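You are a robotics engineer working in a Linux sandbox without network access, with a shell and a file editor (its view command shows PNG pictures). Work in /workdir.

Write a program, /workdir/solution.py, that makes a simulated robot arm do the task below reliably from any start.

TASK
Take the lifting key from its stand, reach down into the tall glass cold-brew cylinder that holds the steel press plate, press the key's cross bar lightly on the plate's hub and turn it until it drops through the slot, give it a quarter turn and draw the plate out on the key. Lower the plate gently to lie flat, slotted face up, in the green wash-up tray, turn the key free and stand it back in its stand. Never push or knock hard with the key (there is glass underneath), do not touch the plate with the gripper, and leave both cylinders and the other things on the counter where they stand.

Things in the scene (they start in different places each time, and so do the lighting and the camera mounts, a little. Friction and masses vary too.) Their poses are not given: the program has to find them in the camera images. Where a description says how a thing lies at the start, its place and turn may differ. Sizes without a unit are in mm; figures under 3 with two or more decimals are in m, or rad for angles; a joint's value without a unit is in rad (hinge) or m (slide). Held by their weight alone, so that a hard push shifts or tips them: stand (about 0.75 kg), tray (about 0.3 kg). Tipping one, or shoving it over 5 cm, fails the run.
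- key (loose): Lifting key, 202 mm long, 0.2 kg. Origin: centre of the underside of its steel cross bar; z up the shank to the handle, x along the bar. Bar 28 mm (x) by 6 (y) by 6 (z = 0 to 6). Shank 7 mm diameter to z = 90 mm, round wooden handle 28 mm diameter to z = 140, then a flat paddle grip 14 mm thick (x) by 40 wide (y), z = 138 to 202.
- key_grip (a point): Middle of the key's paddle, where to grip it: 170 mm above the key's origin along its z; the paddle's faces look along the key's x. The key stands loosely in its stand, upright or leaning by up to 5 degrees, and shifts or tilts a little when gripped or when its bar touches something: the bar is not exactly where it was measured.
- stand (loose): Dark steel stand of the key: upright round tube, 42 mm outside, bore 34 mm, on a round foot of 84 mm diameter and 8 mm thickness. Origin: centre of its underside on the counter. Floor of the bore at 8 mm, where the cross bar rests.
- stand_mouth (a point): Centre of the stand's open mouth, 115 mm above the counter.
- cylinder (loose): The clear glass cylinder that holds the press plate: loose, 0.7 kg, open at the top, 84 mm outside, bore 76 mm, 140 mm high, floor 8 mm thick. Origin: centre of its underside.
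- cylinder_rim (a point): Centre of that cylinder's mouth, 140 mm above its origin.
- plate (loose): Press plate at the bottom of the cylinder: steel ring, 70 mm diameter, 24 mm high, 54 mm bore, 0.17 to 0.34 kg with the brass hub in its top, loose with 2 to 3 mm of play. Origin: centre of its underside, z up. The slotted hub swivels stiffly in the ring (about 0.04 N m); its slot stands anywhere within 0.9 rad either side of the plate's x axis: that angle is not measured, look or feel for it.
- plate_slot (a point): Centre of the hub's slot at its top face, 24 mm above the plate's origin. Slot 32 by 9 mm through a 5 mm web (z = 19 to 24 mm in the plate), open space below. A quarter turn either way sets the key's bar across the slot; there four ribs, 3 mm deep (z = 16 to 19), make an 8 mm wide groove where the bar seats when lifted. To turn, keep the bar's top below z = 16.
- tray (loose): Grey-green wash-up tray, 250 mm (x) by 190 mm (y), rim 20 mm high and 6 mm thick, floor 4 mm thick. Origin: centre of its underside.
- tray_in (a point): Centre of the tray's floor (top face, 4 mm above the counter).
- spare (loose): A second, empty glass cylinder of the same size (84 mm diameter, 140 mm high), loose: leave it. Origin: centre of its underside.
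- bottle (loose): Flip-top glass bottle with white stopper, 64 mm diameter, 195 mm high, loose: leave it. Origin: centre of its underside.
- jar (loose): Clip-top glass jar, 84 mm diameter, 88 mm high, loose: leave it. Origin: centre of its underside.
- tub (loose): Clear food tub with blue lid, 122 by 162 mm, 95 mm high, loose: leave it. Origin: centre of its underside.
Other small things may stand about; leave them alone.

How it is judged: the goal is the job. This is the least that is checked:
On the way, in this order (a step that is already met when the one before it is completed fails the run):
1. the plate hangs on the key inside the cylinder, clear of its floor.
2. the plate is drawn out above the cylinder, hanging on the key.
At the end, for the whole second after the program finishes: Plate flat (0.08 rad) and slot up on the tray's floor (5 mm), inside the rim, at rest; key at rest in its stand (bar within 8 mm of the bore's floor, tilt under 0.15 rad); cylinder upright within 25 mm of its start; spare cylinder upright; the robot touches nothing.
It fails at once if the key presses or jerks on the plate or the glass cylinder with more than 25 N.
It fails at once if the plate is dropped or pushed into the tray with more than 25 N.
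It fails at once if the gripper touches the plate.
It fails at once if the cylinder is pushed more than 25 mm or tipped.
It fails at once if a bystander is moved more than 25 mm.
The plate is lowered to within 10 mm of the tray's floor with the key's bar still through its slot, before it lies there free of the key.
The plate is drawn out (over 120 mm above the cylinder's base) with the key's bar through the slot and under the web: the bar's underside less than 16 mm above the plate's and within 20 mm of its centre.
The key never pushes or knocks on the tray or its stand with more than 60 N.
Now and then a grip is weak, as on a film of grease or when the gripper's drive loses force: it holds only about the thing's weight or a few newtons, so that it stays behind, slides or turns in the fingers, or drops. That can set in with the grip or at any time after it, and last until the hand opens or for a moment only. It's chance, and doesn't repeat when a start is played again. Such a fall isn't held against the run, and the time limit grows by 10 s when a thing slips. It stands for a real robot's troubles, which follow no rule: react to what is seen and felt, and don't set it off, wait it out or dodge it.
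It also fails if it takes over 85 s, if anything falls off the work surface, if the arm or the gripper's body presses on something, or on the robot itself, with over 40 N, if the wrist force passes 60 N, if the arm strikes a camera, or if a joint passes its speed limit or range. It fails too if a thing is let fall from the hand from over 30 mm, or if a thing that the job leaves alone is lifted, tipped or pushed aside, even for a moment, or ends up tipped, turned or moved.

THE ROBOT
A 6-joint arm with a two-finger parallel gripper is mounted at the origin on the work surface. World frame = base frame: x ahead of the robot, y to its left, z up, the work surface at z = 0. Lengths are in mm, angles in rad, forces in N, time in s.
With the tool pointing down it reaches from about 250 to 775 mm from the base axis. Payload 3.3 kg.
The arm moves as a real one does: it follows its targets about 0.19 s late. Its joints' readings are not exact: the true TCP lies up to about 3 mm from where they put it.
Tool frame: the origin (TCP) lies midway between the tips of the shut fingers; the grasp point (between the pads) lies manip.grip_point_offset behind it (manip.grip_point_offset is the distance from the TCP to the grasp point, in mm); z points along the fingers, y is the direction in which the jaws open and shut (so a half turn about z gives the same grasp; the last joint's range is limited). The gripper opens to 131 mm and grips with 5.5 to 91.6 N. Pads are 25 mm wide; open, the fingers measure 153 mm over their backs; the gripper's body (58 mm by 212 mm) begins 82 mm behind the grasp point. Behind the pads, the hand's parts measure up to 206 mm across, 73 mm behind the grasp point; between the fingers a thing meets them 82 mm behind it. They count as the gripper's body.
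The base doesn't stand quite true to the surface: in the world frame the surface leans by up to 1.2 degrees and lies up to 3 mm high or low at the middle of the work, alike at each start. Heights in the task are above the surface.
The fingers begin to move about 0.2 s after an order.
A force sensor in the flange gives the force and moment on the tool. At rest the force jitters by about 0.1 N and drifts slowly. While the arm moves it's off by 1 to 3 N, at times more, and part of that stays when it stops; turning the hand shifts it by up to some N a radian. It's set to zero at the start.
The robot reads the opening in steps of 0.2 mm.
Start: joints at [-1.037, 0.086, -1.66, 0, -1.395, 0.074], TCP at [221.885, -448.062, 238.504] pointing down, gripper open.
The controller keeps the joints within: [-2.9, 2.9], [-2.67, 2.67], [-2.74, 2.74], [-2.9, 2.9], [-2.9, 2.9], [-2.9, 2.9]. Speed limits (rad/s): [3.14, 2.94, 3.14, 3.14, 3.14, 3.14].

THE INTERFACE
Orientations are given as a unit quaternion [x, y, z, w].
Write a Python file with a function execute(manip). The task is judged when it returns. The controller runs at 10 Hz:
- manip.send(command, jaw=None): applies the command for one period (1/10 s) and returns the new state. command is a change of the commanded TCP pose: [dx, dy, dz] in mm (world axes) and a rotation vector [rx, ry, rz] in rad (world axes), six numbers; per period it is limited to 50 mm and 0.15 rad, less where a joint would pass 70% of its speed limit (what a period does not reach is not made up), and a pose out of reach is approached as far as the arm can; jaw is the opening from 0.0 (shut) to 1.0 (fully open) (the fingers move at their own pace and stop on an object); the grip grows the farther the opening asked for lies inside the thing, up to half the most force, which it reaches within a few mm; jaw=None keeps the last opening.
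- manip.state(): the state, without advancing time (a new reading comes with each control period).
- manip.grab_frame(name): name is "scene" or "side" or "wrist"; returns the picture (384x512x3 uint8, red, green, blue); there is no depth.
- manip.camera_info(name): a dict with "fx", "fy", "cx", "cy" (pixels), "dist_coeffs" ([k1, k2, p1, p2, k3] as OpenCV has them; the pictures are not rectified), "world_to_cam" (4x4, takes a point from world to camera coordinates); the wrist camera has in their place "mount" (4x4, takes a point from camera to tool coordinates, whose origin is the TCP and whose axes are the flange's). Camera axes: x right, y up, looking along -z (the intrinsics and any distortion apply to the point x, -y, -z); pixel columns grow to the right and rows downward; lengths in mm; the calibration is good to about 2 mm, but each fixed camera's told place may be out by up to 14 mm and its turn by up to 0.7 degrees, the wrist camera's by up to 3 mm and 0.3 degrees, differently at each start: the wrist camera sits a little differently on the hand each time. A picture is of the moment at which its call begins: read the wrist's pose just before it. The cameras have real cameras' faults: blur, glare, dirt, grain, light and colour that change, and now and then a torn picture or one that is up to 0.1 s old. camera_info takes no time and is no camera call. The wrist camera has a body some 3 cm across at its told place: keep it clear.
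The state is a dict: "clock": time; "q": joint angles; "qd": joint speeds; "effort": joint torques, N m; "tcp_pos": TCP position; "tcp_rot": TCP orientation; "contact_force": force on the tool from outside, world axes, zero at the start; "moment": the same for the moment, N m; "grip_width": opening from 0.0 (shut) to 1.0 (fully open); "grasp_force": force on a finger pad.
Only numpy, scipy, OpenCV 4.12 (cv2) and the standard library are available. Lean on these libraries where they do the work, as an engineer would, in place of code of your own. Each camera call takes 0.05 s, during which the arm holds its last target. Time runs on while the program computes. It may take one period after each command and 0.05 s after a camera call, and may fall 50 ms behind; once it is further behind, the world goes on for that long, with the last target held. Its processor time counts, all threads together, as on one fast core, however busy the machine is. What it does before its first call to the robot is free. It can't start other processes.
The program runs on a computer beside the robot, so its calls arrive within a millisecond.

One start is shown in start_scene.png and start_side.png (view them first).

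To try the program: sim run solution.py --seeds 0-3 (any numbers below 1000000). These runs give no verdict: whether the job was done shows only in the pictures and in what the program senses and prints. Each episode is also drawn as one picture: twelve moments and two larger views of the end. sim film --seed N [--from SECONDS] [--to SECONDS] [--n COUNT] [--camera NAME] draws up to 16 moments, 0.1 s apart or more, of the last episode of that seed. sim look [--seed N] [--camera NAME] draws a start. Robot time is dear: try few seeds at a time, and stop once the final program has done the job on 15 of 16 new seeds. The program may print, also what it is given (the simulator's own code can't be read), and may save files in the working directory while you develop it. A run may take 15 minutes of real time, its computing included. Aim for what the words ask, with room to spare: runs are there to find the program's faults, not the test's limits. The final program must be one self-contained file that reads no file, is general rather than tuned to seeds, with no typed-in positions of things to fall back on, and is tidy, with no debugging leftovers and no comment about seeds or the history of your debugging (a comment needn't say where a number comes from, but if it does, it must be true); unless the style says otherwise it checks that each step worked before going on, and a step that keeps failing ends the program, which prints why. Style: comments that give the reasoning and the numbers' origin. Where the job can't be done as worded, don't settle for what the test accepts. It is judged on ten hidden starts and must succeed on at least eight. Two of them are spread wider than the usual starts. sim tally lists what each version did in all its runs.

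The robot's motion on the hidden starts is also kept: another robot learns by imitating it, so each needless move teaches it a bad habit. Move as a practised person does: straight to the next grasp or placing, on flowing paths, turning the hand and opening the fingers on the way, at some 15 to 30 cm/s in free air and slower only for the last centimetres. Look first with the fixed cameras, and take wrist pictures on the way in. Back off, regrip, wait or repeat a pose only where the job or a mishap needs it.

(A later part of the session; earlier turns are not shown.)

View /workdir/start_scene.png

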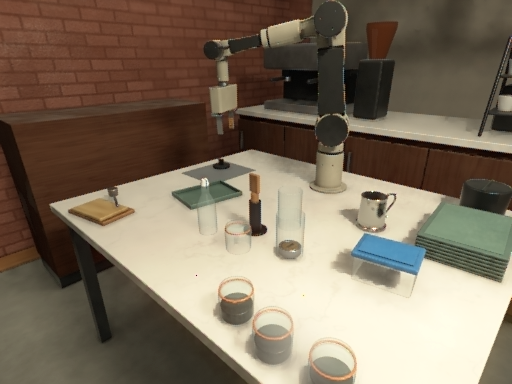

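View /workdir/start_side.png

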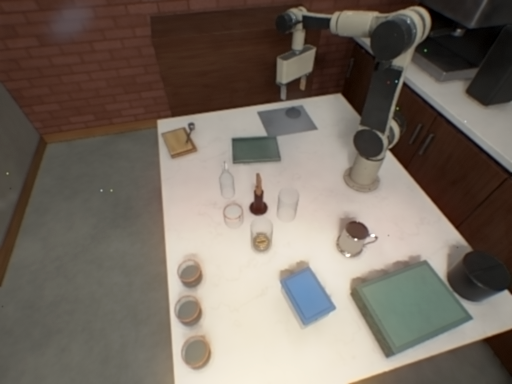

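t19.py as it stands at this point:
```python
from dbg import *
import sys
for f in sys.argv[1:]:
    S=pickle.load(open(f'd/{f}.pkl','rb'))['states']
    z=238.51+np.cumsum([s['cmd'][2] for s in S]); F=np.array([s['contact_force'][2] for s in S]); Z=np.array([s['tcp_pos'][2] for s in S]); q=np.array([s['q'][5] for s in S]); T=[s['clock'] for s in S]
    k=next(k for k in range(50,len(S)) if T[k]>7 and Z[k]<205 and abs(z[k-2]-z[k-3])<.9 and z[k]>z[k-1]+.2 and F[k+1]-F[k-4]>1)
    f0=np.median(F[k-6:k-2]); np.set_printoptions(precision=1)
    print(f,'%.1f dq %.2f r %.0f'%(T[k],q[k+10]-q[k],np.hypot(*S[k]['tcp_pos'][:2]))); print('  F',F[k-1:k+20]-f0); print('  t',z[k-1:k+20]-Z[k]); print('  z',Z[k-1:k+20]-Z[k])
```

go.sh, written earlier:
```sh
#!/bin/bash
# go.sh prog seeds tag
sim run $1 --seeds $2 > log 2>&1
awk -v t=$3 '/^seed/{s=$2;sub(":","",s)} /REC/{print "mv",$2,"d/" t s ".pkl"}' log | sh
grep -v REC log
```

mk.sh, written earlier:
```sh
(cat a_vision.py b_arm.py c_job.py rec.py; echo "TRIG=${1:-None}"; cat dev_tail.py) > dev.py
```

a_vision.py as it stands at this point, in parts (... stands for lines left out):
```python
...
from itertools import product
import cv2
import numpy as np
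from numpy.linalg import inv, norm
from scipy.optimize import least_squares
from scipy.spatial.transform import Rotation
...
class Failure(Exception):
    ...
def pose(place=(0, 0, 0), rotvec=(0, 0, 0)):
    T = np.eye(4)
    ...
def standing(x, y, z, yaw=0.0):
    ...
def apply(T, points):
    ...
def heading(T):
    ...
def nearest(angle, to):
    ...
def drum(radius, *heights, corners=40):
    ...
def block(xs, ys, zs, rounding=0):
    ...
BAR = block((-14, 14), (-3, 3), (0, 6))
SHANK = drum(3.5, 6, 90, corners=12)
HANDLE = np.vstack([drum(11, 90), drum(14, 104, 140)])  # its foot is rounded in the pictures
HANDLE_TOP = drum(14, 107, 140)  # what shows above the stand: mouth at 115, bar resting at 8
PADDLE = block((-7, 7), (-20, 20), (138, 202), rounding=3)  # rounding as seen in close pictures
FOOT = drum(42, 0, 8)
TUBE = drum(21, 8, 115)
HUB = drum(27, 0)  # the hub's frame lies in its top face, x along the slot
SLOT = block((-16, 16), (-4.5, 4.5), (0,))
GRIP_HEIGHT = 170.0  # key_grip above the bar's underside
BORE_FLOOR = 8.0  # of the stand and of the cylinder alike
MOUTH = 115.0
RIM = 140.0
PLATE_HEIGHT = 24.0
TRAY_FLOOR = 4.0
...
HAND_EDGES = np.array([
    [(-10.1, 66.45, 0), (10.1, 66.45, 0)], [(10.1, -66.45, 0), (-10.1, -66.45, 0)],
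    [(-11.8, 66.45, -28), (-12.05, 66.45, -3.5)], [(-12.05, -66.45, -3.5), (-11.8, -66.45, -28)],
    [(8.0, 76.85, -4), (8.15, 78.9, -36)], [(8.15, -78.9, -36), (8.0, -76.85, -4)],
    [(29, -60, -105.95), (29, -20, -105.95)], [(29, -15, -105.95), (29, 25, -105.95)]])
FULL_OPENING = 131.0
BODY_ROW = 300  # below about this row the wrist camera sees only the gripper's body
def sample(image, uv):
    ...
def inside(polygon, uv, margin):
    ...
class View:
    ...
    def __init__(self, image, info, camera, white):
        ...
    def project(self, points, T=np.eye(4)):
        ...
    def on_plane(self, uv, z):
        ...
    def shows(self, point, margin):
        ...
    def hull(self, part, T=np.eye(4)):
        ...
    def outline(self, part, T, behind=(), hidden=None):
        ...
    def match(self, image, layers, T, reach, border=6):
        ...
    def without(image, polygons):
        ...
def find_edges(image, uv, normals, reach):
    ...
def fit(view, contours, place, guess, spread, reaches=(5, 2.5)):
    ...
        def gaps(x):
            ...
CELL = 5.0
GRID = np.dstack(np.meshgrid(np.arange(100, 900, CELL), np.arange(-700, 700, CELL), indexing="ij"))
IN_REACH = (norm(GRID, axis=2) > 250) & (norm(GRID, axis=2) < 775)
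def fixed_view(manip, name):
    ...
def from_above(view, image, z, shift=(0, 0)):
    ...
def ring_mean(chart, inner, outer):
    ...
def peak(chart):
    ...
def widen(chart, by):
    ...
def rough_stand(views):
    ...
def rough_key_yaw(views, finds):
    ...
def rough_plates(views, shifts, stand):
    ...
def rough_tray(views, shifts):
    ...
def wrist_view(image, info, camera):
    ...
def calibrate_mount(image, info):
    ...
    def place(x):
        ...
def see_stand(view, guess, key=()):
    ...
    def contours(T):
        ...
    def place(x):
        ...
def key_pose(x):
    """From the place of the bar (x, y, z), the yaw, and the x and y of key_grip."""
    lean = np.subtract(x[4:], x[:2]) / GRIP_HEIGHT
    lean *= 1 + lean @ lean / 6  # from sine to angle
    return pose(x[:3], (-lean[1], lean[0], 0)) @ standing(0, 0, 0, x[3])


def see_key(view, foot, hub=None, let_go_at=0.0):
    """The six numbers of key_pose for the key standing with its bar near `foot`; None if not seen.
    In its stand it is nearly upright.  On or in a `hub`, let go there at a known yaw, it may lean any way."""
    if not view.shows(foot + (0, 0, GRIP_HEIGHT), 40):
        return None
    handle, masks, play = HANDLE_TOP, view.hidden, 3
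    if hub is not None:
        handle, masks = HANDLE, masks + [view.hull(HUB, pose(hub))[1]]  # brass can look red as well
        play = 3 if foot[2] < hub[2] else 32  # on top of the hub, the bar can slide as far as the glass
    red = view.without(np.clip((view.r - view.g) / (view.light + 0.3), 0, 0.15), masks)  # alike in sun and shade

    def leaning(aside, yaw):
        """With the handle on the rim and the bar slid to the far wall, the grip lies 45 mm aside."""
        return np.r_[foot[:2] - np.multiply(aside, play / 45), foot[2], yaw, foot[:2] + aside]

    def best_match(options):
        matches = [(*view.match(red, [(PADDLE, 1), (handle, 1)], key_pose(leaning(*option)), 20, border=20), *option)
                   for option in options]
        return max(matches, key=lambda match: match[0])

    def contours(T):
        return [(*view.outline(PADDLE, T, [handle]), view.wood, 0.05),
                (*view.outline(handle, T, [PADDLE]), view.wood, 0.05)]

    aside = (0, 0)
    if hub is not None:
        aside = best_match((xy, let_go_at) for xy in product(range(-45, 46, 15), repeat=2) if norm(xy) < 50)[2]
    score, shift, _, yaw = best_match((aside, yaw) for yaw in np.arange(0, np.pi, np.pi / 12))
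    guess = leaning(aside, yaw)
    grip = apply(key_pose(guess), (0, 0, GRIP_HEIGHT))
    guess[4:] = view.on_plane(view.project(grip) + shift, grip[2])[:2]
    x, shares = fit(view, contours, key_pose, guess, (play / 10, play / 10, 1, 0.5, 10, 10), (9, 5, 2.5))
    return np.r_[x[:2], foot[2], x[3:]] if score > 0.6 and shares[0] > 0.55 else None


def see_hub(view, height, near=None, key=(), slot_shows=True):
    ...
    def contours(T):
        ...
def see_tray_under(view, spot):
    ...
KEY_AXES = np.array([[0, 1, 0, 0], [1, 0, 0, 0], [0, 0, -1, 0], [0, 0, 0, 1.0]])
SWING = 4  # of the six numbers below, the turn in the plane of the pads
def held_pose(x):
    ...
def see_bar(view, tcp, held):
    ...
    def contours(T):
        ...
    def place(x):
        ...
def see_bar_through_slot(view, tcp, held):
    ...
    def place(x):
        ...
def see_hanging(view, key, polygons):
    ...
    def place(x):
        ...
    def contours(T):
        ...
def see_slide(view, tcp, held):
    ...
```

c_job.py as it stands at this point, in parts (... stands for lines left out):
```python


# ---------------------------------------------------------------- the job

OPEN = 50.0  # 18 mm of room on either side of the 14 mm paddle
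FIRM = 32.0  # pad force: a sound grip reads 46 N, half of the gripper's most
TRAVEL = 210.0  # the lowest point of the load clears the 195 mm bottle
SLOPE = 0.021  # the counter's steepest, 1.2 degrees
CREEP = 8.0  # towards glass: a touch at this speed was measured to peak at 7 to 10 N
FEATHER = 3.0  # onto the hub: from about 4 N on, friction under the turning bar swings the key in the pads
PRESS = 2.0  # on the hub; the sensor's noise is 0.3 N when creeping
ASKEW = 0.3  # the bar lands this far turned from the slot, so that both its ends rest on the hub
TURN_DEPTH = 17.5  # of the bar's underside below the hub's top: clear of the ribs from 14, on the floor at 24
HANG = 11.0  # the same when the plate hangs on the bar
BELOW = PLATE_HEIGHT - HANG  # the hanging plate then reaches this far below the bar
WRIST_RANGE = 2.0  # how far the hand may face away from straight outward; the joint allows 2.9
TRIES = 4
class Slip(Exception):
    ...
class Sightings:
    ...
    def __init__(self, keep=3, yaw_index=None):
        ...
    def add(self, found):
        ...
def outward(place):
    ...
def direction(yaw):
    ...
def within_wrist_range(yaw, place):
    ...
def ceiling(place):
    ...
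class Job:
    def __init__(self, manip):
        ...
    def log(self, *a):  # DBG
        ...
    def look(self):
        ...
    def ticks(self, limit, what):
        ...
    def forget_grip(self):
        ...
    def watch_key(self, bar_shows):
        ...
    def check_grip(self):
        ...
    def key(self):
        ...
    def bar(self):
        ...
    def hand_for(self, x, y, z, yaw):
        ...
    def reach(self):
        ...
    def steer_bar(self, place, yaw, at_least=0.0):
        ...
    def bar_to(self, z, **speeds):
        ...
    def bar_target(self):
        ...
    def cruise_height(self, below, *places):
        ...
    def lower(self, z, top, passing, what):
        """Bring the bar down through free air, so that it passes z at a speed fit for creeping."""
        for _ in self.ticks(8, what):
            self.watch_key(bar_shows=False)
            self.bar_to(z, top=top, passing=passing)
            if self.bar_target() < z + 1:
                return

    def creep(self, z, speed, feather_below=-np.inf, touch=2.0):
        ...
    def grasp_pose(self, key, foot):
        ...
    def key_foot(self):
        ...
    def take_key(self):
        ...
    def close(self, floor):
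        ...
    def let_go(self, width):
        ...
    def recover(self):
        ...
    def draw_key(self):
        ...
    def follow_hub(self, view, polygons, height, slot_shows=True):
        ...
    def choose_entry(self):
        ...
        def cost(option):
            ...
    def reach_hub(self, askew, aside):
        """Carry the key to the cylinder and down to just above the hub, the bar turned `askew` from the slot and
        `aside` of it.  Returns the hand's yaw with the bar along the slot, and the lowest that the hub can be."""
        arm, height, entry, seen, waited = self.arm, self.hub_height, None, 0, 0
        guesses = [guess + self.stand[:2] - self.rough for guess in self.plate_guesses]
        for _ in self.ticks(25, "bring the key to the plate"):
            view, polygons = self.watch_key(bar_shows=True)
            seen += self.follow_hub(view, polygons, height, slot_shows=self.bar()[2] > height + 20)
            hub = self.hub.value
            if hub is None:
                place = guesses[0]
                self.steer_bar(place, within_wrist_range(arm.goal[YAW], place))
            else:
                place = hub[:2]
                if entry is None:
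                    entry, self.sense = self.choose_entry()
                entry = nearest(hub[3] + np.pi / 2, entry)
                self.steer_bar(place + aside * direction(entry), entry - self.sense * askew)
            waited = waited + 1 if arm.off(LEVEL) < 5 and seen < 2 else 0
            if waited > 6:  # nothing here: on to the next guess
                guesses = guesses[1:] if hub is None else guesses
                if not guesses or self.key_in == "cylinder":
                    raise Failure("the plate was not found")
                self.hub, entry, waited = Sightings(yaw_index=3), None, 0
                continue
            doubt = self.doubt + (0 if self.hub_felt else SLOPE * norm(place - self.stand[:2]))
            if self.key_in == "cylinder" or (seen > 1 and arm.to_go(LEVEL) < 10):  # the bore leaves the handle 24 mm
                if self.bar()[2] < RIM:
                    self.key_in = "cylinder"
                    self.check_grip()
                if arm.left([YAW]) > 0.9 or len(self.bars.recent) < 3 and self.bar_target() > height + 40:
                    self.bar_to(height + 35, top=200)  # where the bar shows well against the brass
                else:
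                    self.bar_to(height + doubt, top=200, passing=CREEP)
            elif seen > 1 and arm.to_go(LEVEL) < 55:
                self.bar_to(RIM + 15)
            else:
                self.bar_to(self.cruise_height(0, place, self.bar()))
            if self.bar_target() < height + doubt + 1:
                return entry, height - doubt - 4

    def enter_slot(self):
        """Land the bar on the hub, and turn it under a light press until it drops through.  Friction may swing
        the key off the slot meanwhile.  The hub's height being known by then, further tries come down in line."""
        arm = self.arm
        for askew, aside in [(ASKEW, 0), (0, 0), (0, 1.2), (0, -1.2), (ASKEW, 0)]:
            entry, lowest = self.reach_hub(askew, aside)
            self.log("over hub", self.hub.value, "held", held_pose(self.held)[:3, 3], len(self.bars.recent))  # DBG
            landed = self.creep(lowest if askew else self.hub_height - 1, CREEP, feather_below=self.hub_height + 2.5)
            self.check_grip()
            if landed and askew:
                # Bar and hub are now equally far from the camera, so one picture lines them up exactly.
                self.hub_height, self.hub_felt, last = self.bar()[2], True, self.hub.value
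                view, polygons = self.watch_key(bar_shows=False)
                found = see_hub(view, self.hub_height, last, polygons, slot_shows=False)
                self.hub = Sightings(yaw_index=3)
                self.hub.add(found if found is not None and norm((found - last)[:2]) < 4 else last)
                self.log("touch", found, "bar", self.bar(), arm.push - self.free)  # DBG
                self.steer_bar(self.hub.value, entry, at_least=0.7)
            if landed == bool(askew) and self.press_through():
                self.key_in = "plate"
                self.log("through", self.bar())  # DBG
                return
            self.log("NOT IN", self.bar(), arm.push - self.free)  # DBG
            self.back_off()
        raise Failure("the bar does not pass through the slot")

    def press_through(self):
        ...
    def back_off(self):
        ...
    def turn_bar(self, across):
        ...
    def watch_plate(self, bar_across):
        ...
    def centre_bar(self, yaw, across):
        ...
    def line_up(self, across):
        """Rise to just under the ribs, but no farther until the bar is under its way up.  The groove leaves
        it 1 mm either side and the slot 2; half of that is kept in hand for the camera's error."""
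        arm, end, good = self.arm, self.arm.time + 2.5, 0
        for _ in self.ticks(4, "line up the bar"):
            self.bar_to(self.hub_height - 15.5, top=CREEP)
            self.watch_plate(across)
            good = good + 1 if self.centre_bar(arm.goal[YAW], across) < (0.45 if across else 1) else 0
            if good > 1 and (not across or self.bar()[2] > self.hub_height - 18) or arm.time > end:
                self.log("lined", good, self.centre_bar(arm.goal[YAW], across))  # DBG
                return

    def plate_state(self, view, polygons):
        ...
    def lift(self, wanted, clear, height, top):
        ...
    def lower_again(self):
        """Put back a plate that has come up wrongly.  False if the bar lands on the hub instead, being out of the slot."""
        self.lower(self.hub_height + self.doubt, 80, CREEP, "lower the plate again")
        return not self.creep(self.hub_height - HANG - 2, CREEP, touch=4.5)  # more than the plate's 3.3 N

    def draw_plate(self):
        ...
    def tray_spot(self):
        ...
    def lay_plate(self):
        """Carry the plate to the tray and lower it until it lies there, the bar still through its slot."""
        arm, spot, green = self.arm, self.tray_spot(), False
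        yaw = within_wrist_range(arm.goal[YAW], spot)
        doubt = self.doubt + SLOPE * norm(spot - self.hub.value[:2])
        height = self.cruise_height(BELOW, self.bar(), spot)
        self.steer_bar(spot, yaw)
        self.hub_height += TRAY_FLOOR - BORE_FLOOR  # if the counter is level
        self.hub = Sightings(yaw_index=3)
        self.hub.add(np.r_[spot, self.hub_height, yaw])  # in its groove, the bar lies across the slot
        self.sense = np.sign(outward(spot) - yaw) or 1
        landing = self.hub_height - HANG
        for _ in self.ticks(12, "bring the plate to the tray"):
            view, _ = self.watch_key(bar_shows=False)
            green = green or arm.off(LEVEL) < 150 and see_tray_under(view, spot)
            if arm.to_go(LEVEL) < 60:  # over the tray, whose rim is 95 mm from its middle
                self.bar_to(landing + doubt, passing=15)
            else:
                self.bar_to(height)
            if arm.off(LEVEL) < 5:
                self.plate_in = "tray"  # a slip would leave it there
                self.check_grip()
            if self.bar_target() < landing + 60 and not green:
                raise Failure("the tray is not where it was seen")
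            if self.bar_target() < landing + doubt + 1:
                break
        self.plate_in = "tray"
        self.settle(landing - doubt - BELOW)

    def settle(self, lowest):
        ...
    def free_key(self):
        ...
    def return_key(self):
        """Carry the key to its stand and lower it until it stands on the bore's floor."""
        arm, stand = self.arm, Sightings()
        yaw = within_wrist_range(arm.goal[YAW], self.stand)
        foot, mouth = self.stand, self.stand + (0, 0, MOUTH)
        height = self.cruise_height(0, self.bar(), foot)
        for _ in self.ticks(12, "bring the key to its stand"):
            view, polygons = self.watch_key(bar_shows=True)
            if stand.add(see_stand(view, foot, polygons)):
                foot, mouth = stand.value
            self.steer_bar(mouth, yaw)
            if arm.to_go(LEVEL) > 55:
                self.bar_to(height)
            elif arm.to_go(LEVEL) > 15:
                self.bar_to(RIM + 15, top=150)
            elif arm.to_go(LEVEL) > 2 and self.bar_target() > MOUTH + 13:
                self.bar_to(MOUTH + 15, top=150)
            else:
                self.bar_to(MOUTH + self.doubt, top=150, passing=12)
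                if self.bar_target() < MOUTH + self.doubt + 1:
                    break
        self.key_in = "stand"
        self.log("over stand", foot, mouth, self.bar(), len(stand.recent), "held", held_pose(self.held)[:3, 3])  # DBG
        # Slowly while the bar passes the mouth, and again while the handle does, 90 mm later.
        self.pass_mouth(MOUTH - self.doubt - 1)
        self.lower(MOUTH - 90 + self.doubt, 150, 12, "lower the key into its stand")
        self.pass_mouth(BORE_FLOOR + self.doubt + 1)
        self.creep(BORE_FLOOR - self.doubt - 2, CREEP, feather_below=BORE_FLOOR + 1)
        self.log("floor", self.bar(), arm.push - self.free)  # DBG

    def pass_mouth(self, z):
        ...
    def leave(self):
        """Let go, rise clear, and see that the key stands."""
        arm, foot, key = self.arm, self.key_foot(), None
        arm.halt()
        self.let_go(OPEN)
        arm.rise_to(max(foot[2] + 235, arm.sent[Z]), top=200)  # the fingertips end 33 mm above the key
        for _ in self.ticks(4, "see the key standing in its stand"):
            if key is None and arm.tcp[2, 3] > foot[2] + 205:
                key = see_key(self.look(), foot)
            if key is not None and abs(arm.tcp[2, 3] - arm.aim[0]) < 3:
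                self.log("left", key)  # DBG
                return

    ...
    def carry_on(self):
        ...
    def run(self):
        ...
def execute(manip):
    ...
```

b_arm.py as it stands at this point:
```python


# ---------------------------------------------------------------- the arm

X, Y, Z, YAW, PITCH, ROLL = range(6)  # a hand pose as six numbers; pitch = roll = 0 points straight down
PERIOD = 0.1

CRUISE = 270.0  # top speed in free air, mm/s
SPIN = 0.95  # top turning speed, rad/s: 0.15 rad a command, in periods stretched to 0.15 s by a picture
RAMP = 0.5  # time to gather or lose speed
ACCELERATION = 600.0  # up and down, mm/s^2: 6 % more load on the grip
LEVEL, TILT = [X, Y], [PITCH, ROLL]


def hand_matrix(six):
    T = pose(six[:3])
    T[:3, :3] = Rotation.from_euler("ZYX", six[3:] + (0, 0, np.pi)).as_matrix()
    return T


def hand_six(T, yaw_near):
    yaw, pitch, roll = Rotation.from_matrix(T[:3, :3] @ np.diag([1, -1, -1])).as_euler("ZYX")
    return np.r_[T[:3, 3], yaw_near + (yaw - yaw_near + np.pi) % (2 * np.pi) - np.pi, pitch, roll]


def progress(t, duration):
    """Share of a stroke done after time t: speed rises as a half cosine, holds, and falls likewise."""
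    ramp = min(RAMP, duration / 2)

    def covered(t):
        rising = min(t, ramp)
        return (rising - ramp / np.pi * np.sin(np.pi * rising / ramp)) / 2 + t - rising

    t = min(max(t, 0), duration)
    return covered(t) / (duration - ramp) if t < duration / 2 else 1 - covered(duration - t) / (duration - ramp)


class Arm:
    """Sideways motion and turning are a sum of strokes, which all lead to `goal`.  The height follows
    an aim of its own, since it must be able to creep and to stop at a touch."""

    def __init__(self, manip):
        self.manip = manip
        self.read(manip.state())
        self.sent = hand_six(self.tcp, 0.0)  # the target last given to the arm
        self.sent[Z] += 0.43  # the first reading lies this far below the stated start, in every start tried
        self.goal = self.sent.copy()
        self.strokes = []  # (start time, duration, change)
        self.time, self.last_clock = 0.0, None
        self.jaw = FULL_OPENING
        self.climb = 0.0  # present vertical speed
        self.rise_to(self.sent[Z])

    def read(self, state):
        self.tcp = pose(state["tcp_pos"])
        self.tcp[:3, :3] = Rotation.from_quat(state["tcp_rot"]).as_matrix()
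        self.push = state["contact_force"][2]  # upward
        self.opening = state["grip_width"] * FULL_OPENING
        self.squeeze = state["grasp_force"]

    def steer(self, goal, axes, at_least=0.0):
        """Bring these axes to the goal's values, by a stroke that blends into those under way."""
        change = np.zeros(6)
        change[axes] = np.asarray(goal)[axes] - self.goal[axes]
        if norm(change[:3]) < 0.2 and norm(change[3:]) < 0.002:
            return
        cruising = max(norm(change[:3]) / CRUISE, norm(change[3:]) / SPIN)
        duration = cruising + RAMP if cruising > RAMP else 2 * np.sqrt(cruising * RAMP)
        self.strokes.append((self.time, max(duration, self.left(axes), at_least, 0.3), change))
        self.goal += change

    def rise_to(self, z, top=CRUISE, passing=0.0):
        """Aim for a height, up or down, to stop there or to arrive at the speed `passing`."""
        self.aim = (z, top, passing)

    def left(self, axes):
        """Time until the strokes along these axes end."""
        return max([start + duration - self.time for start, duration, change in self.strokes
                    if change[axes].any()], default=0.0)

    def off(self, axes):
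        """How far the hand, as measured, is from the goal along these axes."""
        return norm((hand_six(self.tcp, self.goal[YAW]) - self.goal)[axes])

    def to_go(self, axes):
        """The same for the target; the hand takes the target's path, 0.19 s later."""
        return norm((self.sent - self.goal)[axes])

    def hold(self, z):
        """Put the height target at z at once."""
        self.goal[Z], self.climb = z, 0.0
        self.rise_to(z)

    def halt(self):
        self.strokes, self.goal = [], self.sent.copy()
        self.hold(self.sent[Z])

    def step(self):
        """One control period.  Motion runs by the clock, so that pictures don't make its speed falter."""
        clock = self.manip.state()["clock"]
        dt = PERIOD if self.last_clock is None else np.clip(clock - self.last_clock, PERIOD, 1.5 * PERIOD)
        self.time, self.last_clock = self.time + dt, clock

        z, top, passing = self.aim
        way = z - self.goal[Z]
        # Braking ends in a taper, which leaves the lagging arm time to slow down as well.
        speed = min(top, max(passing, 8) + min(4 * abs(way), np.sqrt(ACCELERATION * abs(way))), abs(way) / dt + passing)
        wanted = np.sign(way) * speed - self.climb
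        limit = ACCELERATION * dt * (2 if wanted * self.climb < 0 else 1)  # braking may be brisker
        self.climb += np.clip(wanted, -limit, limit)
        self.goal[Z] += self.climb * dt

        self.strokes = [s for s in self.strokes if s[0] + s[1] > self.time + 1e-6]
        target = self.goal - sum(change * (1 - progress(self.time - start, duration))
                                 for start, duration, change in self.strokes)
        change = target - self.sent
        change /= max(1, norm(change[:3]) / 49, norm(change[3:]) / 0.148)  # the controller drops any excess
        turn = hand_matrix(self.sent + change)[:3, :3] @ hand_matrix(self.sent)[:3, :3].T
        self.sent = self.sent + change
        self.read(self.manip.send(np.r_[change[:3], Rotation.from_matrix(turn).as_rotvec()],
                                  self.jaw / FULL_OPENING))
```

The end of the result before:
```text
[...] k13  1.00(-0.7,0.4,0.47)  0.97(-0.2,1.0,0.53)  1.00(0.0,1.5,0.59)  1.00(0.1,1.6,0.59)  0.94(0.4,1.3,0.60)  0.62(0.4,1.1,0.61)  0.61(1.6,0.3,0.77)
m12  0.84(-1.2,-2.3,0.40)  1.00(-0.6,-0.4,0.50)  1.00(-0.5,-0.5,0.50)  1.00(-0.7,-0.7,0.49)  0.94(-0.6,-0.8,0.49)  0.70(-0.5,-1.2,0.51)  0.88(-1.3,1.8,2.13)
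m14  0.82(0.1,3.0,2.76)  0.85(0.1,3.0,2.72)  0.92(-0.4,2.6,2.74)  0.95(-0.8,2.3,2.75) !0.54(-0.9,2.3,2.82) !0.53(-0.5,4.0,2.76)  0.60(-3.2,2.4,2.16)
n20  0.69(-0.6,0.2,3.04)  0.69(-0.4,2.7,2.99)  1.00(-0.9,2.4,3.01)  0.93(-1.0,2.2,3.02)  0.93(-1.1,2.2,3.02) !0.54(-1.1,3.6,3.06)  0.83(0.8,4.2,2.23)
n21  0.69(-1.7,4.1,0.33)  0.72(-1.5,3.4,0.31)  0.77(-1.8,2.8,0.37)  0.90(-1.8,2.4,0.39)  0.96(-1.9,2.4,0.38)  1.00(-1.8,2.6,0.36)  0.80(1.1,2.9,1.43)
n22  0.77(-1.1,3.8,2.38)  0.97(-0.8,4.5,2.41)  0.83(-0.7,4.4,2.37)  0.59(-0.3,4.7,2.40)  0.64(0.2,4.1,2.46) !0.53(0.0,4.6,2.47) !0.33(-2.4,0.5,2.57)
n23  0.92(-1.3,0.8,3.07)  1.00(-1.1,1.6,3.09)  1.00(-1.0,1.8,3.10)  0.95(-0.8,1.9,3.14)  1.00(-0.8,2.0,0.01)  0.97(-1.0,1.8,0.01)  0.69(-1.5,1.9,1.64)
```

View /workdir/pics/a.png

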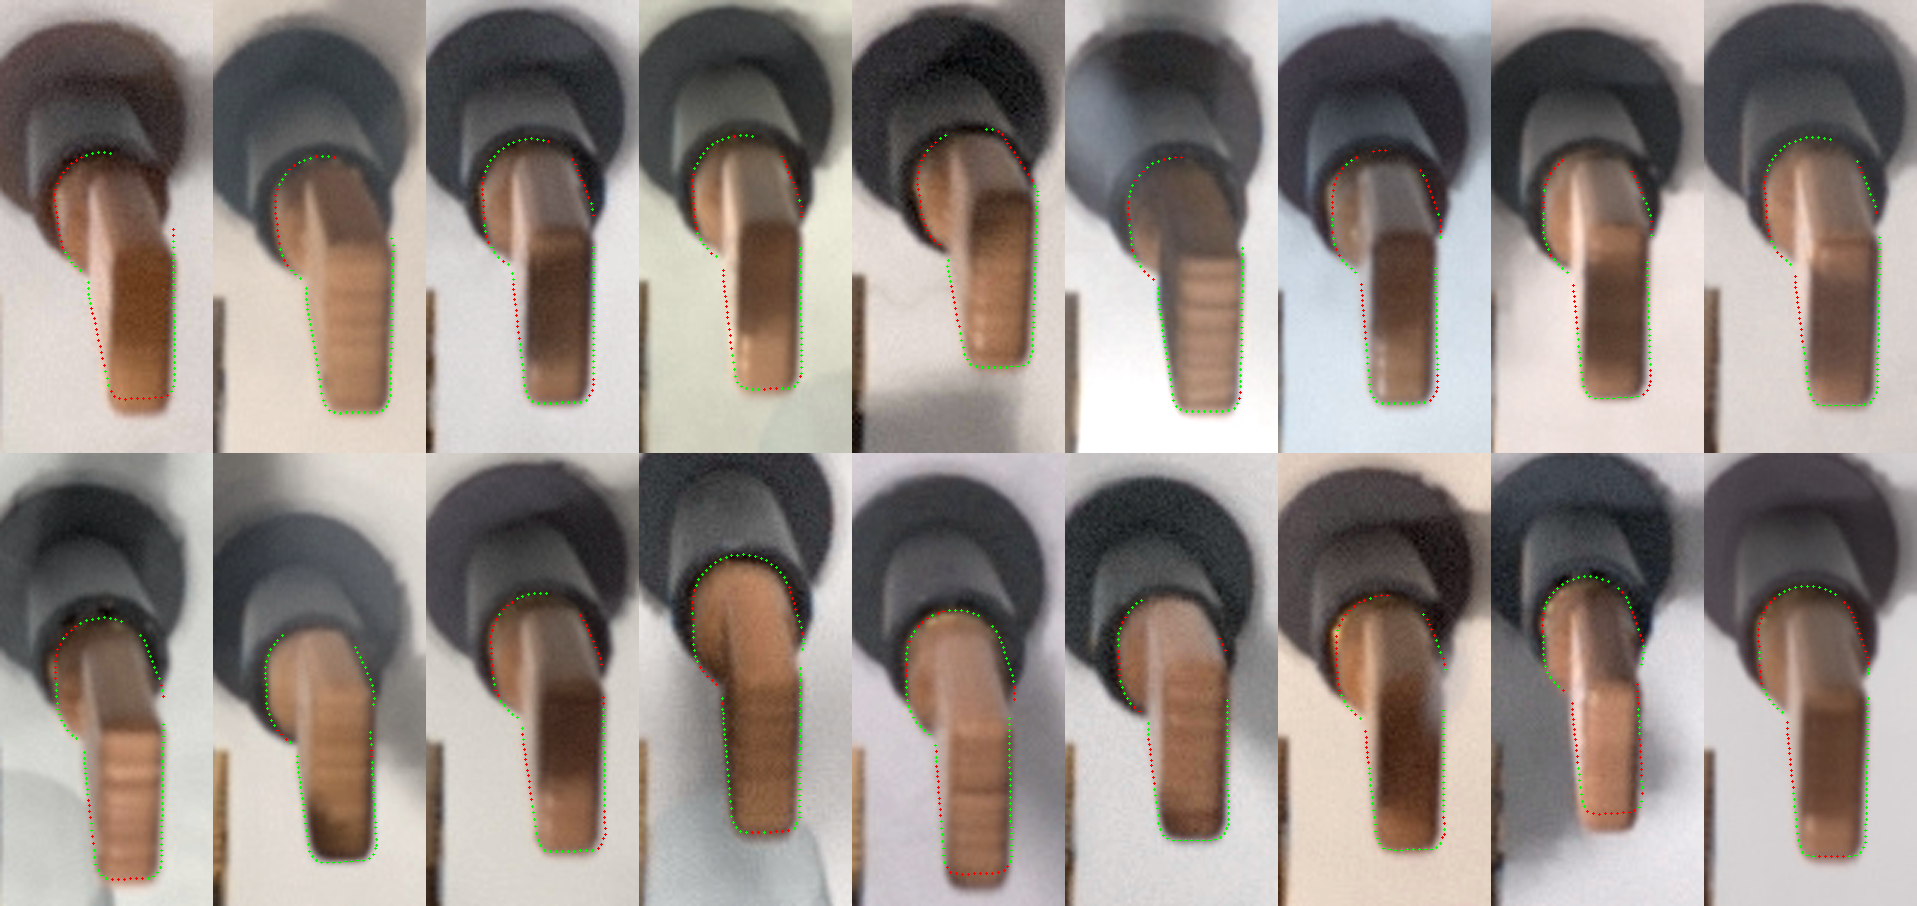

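```bash
cd /workdir && python3 - <<'E'
s=open('a_vision.py').read()
s=s.replace("def see_key(view, foot, hub=None, let_go_at=0.0):","def see_key(view, foot, hub=None, let_go_at=0.0, least_share=0.5):")
s=s.replace("if score > 0.6 and shares[0] > 0.55 else None","if score > 0.6 and shares[0] > least_share else None")
open('a_vision.py','w').write(s)
s=open('c_job.py').read()
s=s.replace('''SLOPE = 0.021  # the counter's steepest, 1.2 degrees
''','''# The counter leans alike at each start.  Its rise per mm of x and y is fitted to heights felt with the key;
# it only serves to aim, and the key creeps through the last millimetres in case it is out by up to LEAN_DOUBT.
LEAN = np.array([0.0, -0.0125])
LEAN_DOUBT = 0.01
''')
s=s.replace("arm, height, entry, seen, waited = self.arm, self.hub_height, None, 0, 0","arm, entry, seen, waited = self.arm, None, 0, 0")
s=s.replace('''            view, polygons = self.watch_key(bar_shows=True)
            seen += self.follow_hub(view, polygons, height, slot''','''            view, polygons = self.watch_key(bar_shows=True)
            height = self.hub_height
            seen += self.follow_hub(view, polygons, height, slot''')
s=s.replace('''            doubt = self.doubt + (0 if self.hub_felt else SLOPE * norm(place - self.stand[:2]))
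''','''            doubt = self.doubt
            if not self.hub_felt:
                self.hub_height = BORE_FLOOR + PLATE_HEIGHT + LEAN @ (place - self.stand[:2])
                doubt += LEAN_DOUBT * norm(place - self.stand[:2])
''')
s=s.replace('''        doubt = self.doubt + SLOPE * norm(spot - self.hub.value[:2])
''','''        way = spot - self.hub.value[:2]
        doubt = self.doubt + LEAN_DOUBT * norm(way)
''')
s=s.replace("self.hub_height += TRAY_FLOOR - BORE_FLOOR  # if the counter is level","self.hub_height += TRAY_FLOOR - BORE_FLOOR + LEAN @ way")
s=s.replace('''        arm, foot, key = self.arm, self.key_foot(), None
''','''        arm, foot, stands = self.arm, self.key_foot(), False
''')
s=s.replace('''            if key is None and arm.tcp[2, 3] > foot[2] + 205:
                key = see_key(self.look(), foot)
            if key is not None and abs''','''            if not stands and arm.tcp[2, 3] > foot[2] + 205:
                key = see_key(self.look(), foot, least_share=0.2)  # a rough fit will do
                stands = key is not None and norm(key[4:] - foot[:2]) < 15  # 5 degrees; caught higher up, it seems aside
            if stands and abs''')
open('c_job.py','w').write(s)
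E
sh mk.sh; ./go.sh dev.py 24-27 n; python3 t19.py n24 n25 n26 n27
```

```text
seed 24: ran (34.55 s, 0.3 s of it while the program computed)
  peaks (forces smoothed over 0.04 s; joint_speed as a share of its limit): {'wrist_N': 5.56, 'joint_speed': 0.37}
  printed:
      3.5 stand [504.67 -82.51   0.  ] key [504.8  -82.63   8.     3.01 503.54 -83.01] hub None
      4.0 grip 13.76 45.52
      8.0 over hub [548.05 151.54  29.07   0.61] held [ -0.76   0.31 158.81] 9
      9.4 touch [547.89 151.57  29.11   0.61] bar [548.44 151.25  29.11] 3.45
     11.6 through [548.02 151.32  21.16]
     12.2 turn [547.59 151.09  29.11   0.6 ] [547.95 151.33  16.38]
     14.4 turned [545.46 150.24  29.11   0.59] [545.9  151.91   9.43] -0.99
     15.2 lined 2 0.18
     16.1    hanging [0.11 0.94] 27.79
     16.2    hanging [0.13 0.93] 36.82
     17.0 draw hangs
     21.1 landed 30.13 [-3.77 -3.94 -4.6  -4.39 -4.21 -4.06 -3.52 -2.03 -1.93]
     21.2 turn [ 547.13 -337.22   30.67    0.59] [ 547.41 -338.     15.35]
     23.4 turned [ 547.87 -335.1    30.13    0.6 ] [ 546.67 -337.06   10.71] -2.54
     24.1 lined 2 0.22
     27.8 over stand [502.98 -82.47   0.  ] [502.84 -82.   115.  ] [503.49 -82.24 125.89] 3 held [ -0.16   0.22 158.81]
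     31.8 floor [503.27 -82.35   7.93] 3.89
     33.1 left [504.76 -82.64   8.     0.61 503.16 -82.32]
seed 25: ran (36.45 s, 0.4 s of it while the program computed)
  peaks (forces smoothed over 0.04 s; joint_speed as a share of its limit): {'wrist_N': 5.91, 'joint_speed': 0.34}
  printed:
      4.5 stand [562.12 124.83  -0.  ] key [562.15 125.02   8.     0.07 560.63 127.04] hub [560.37 -65.14  32.     1.54]
      5.0 grip 13.76 45.79
      8.5 over hub [560.56 -65.85  34.38   1.56] held [ -2.91  -0.7  158.94] 9
     10.1 touch [560.66 -65.93  34.25   1.56] bar [561.05 -66.03  34.25] 2.84
     12.1 through [560.9  -66.02  26.66]
     12.7 turn [560.67 -65.76  34.25   1.57] [560.81 -66.02  21.85]
     15.0 turned [561.54 -65.69  34.25   1.57] [560.33 -66.15  14.15] -3.13
     17.5 lined 0 0.5
     18.6    hanging [0.06 0.86] 30.26
     18.7    hanging [0.09 0.85] 39.13
     19.5 draw hangs
     22.6 landed 34.12 [-4.19 -4.52 -3.82 -4.02 -4.03 -2.21 -0.69]
     22.7 turn [ 479.97 -367.75   34.08   -1.58] [ 480.   -368.28   19.53]
     25.0 turned [ 479.16 -367.64   34.12   -1.57] [ 479.1  -366.77   12.5 ] -1.59
     25.3 lined 2 0.11
     29.8 over stand [560.88 125.71  -0.  ] [561.23 126.32 115.  ] [561.45 125.09 124.33] 3 held [ -3.15  -0.91 158.93]
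     33.6 floor [561.66 126.08   8.05] 1.98
     35.0 left [562.26 124.81   8.     1.58 562.5  127.31]
seed 26: ran (34.9 s, 0.45 s of it while the program computed)
  peaks (forces smoothed over 0.04 s; joint_speed as a share of its limit): {'wrist_N': 6.0, 'joint_speed': 0.38}
  printed:
      4.5 stand [486.18 155.3    0.  ] key [486.36 155.57   8.     0.08 485.9  157.09] hub None
      5.0 grip 13.76 45.78
      8.7 over hub [478.89 361.03  29.43   1.53] held [ -3.25  -0.79 158.84] 9
     10.4 touch [479.19 360.94  29.28   1.53] bar [479.27 360.81  29.28] 3.57
     12.1 through [479.6  360.98  21.64]
     12.7 turn [478.98 360.77  29.28   1.53] [479.38 360.69  16.63]
     14.9 turned [477.97 359.47  29.28   1.53] [478.91 359.22   7.54] -0.07
     15.5 lined 2 0.01
     16.4    hanging [0.09 1.2 ] 27.81
     16.6    hanging [0.09 1.17] 36.84
     17.3 draw hangs
     21.5 landed 31.3 [-4.94 -4.93 -4.73 -4.42 -4.24 -4.76 -4.4  -1.98 -1.59]
     21.7 turn [ 430.67 -179.86   31.66    1.53] [ 431.19 -180.41   16.49]
     23.9 turned [ 430.88 -178.84   31.3     1.54] [ 430.76 -176.87   10.8 ] -1.59
     24.2 lined 2 0.16
     28.1 over stand [485.73 155.87   0.  ] [485.79 156.51 115.  ] [486.07 155.13 127.15] 3 held [ -3.58  -0.68 158.83]
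     32.1 floor [486.19 156.38   8.05] 3.24
     33.5 left [486.35 155.38   8.     1.55 486.5  157.7 ]
seed 27: ran (34.72 s, 0.42 s of it while the program computed)
  peaks (forces smoothed over 0.04 s; joint_speed as a share of its limit): {'wrist_N': 6.97, 'joint_speed': 0.35}
  printed:
      4.3 stand [528.84 118.2    0.  ] key [528.86 118.38   8.     0.07 527.77 121.32] hub [592.1  251.86  32.     0.55]
      4.8 grip 13.76 45.79
      7.7 over hub [594.18 252.32  30.32   0.53] held [ -3.91  -0.34 158.81] 9
      9.1 touch [593.65 251.89  30.35   0.53] bar [594.32 252.42  30.35] 2.28
     10.2 through [593.12 251.93  22.76]
     10.8 turn [593.33 252.03  30.35   0.54] [593.85 252.5   19.22]
     13.1 turned [592.58 253.14  30.35   0.52] [591.84 250.77   9.21] -1.02
     13.8 lined 2 0.06
     14.7    hanging [0.12 1.27] 27.58
     14.9    hanging [0.16 1.33] 36.74
     15.6 draw hangs
     20.4 landed 33.04 [-4.48 -3.83 -3.44 -3.79 -4.   -4.23 -4.1  -4.   -1.46 -1.76]
     20.5 turn [ 345.89 -373.85   33.61    0.52] [ 346.61 -374.57   18.33]
     22.8 turned [ 346.43 -372.67   33.04    0.52] [ 345.44 -374.47   12.47] -2.61
     23.2 lined 2 0.11
     27.9 over stand [527.45 120.36   0.  ] [527.49 120.44 115.  ] [527.39 119.16 126.92] 3 held [ -4.07  -0.4  158.81]
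     31.9 floor [527.76 120.29   8.04] 3.61
     33.2 left [528.81 118.13   8.     0.55 529.02 120.39]
4 run
n24 9.3 dq -0.30 r 569
  F [ 2.1  3.5  3.7  3.   3.3  2.6  1.3  1.3  4.   0.3  0.  -0.2  0.3 -0.  -0.1  0.1  0.1  0.2  0.3  0.4  0.3]
  t [-0.6  0.1  0.1  1.3  1.3  1.3  1.3 -0.8 -0.8 -0.5 -2.9 -3.2 -3.6 -4.3 -4.7 -5.  -5.3 -5.6 -6.1 -6.7 -7.3]
  z [ 0.   0.  -0.   0.  -0.  -0.   0.  -0.  -0.5 -1.3 -1.6 -2.  -2.7 -3.1 -3.4 -3.7 -4.  -4.5 -5.1 -5.7 -6.2]
n25 10.1 dq 0.30 r 565
  F [ 1.8  2.8  3.2  3.2  2.5  1.2  0.   0.5  0.9  0.3 -0.  -0.2  0.2  0.1  0.6  0.3  0.4  0.3  0.1 -0.1 -0.2]
  t [-0.6  0.1  0.1  1.3  1.3  1.3  1.3 -1.5 -1.4 -1.2 -2.6 -3.  -3.4 -4.1 -4.7 -5.2 -5.8 -6.4 -6.9 -7.5 -8. ]
  z [ 0.1  0.  -0.   0.   0.   0.1  0.1  0.2 -0.1 -1.  -1.4 -1.9 -2.5 -3.1 -3.6 -4.2 -4.8 -5.3 -5.9 -6.5 -7. ]
n26 10.3 dq -0.30 r 600
  F [ 2.   3.6  3.6  3.1  3.   2.2  0.8 -0.2 -0.6 -0.9 -0.6 -1.  -0.9 -0.2 -0.4 -0.4 -0.2 -0.3 -0.6 -0.8 -0.5]
  t [ -0.7   0.1   0.1   1.3   1.3   1.3   1.3  -1.3  -2.2  -3.4  -4.5  -5.4  -6.1  -6.8  -7.4  -7.9  -8.3  -8.7  -9.   -9.  -11.2]
  z [ 0.   0.   0.  -0.  -0.  -0.  -0.  -0.6 -1.8 -3.  -3.8 -4.5 -5.2 -5.8 -6.3 -6.7 -7.1 -7.4 -7.6 -7.8 -8.1]
n27 9.1 dq 0.30 r 646
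  F [ 1.7  2.3  2.3  3.9  7.4  9.9  7.5  0.4 -0.5 -0.1 -1.  -0.4 -0.3 -0.1 -0.  -0.2 -0.2  0.2  0.1  0.4  0.2]
  t [ -0.6   0.1   0.1   1.3   1.3   1.9   2.5  -0.9  -2.7  -4.7  -6.5  -7.9  -8.6  -8.6 -10.8 -13.1 -15.3 -17.5 -17.5 -17.5 -17.5]
  z [  0.1   0.    0.   -0.1  -0.2  -0.5  -0.9  -1.1  -3.1  -5.   -6.3  -7.   -7.6  -8.2  -8.6  -9.7 -11.1 -12.5 -14.5 -16.5 -17.9]
```

```bash
cd /workdir && python3 - <<'E'
s=open('c_job.py').read()
s=s.replace('''        it 1 mm either side and the slot 2; half of that is kept in hand for the camera's error."""
        arm, end, good = self.arm, self.arm.time + 2.5, 0
''','''        it 1 mm either side and the slot 2; half of that is kept in hand for the camera's error.  Sticking
        joints may never make the last tenths, so the demand eases; the lift is checked in any case."""
        arm, start, good = self.arm, self.arm.time, 0
''')
s=s.replace('''            good = good + 1 if self.centre_bar(arm.goal[YAW], across) < (0.45 if across else 1) else 0
            if good > 1 and (not across or self.bar()[2] > self.hub_height - 18) or arm.time > end:
''','''            allowed = (0.45 if across else 1) + 0.2 * (arm.time - start)
            good = good + 1 if self.centre_bar(arm.goal[YAW], across) < allowed else 0
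            if good > 1 and (not across or self.bar()[2] > self.hub_height - 18) or arm.time > start + 2.5:
''')
s=s.replace('''                stands = key is not None and norm(key[4:] - foot[:2]) < 15  # 5 degrees; caught higher up, it seems aside
''','''                stands = key is not None and norm(key[4:] - foot[:2]) < 15  # the 5 degrees that it can lean
''')
s=s.replace('''        """Bring the bar down through free air, so that it passes z at a speed fit for creeping."""''','''        """Bring the bar down through free air, so that it passes z at a speed fit for creeping."""''')
s=s.replace('''        """Carry the key to the cylinder and down to just above the hub, the bar turned `askew` from the slot and
        `aside` of it.''','''        """Carry the key to the cylinder and down to just above the hub, the bar turned `askew` from the slot and
        `aside` of it.''')
s=s.replace("(seen > 1 and arm.to_go(LEVEL) < 10):  # the bore leaves the handle 24 mm","(seen > 1 and arm.to_go(LEVEL) < 10):  # the bore leaves 24 mm")
open('c_job.py','w').write(s)
s=open('b_arm.py').read()
s=s.replace("# the first reading lies this far below the stated start, in every start tried","# at rest, the reading lies this far below the start given in the task")
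s=s.replace('''        speed = min(top, max(passing, 8) + min(4 * abs(way), np.sqrt(ACCELERATION * abs(way))), abs(way) / dt + passing)
''','''        braking = max(passing, 8) + min(4 * abs(way), np.sqrt(ACCELERATION * abs(way)))
        speed = min(top, braking, abs(way) / dt + passing)
''')
open('b_arm.py','w').write(s)
E
cat > fin.sh <<'E'
cat a_vision.py b_arm.py c_job.py | grep -v '# DBG' | python3 -c "
import sys,re
s=sys.stdin.read(); s=re.sub(r'\n\n\n+(    def )',r'\n\n\1',s); open('solution.py','w').write(s)"
E
sh fin.sh; python3 -m py_compile solution.py; python3 -m pyflakes solution.py; awk 'length>120{print FILENAME":"FNR": "length}' solution.py; wc -l solution.py; grep -n -i -e seed -e dbg -e 'log(' -e SLOPE solution.py
python3 - <<'E'
import re,ast
s=open('/workdir/solution.py').read()
import collections
c=collections.Counter(re.findall(r'[A-Za-z_]\w*',s))
t=ast.parse(s)
names={n.name for n in ast.walk(t) if isinstance(n,(ast.FunctionDef,ast.ClassDef))}|{n.id for n in ast.walk(t) if isinstance(n,ast.Name) and isinstance(n.ctx,ast.Store)}|{n.attr for n in ast.walk(t) if isinstance(n,ast.Attribute) and isinstance(n.ctx,ast.Store)}
print([n for n in names if c[n]<2])
for f in ast.walk(t):
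    if isinstance(f,ast.FunctionDef):
        st={n.id for n in ast.walk(f) if isinstance(n,ast.Name) and isinstance(n.ctx,ast.Store)}|{a.arg for a in f.args.args}; ld={n.id for n in ast.walk(f) if isinstance(n,ast.Name) and isinstance(n.ctx,ast.Load)}
        if st-ld-{'_','self'}: print(f.name,st-ld-{'_','self'})
E
```

```text
solution.py:1035:9: local variable 'arm' is assigned to but never used
solution.py:1179: 123
1363 solution.py
['execute']
enter_slot {'arm'}
```

```bash
cd /workdir && python3 - <<'E'
s=open('c_job.py').read()
s=s.replace('''further tries come down in line."""
        arm = self.arm
''','''further tries come down in line."""
''').replace('''"bar", self.bar(), arm.push - self.free)  # DBG''','''"bar", self.bar(), self.arm.push - self.free)  # DBG''').replace('''self.log("NOT IN", self.bar(), arm.push''','''self.log("NOT IN", self.bar(), self.arm.push''')
s=s.replace('''"""Put back a plate that has come up wrongly.  False if the bar lands on the hub instead, being out of the slot."""''','''"""Put back a plate that has come up wrongly.  False if the bar, out of the slot, lands on the hub instead."""''')
open('c_job.py','w').write(s)
E
sh fin.sh; sh mk.sh; python3 -m pyflakes solution.py dev.py; awk 'length>120{print FNR}' solution.py; wc -l a_vision.py b_arm.py c_job.py; sim run solution.py --seeds 100-103
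```

```text
  534 a_vision.py
  122 b_arm.py
  734 c_job.py
 1390 total
seed 100: ran (34.9 s, 0.1 s of it while the program computed)
  peaks (forces smoothed over 0.04 s; joint_speed as a share of its limit): {'wrist_N': 5.89, 'joint_speed': 0.34}
seed 101: ran (34.57 s, 0.07 s of it while the program computed)
  peaks (forces smoothed over 0.04 s; joint_speed as a share of its limit): {'wrist_N': 6.31, 'joint_speed': 0.34}
seed 102: ran (32.05 s, 0.05 s of it while the program computed)
  peaks (forces smoothed over 0.04 s; joint_speed as a share of its limit): {'wrist_N': 10.97, 'joint_speed': 0.45}
seed 103: ran (35.78 s, 0.08 s of it while the program computed)
  peaks (forces smoothed over 0.04 s; joint_speed as a share of its limit): {'wrist_N': 6.16, 'joint_speed': 0.34}
seed 100 drawn, picture: /workdir/pics/film_58_100.png
seed 101 drawn, picture: /workdir/pics/film_58_101.png
seed 102 drawn, picture: /workdir/pics/film_58_102.png
seed 103 drawn, picture: /workdir/pics/film_58_103.png
4 run
```

View /workdir/pics/film_58_102.png

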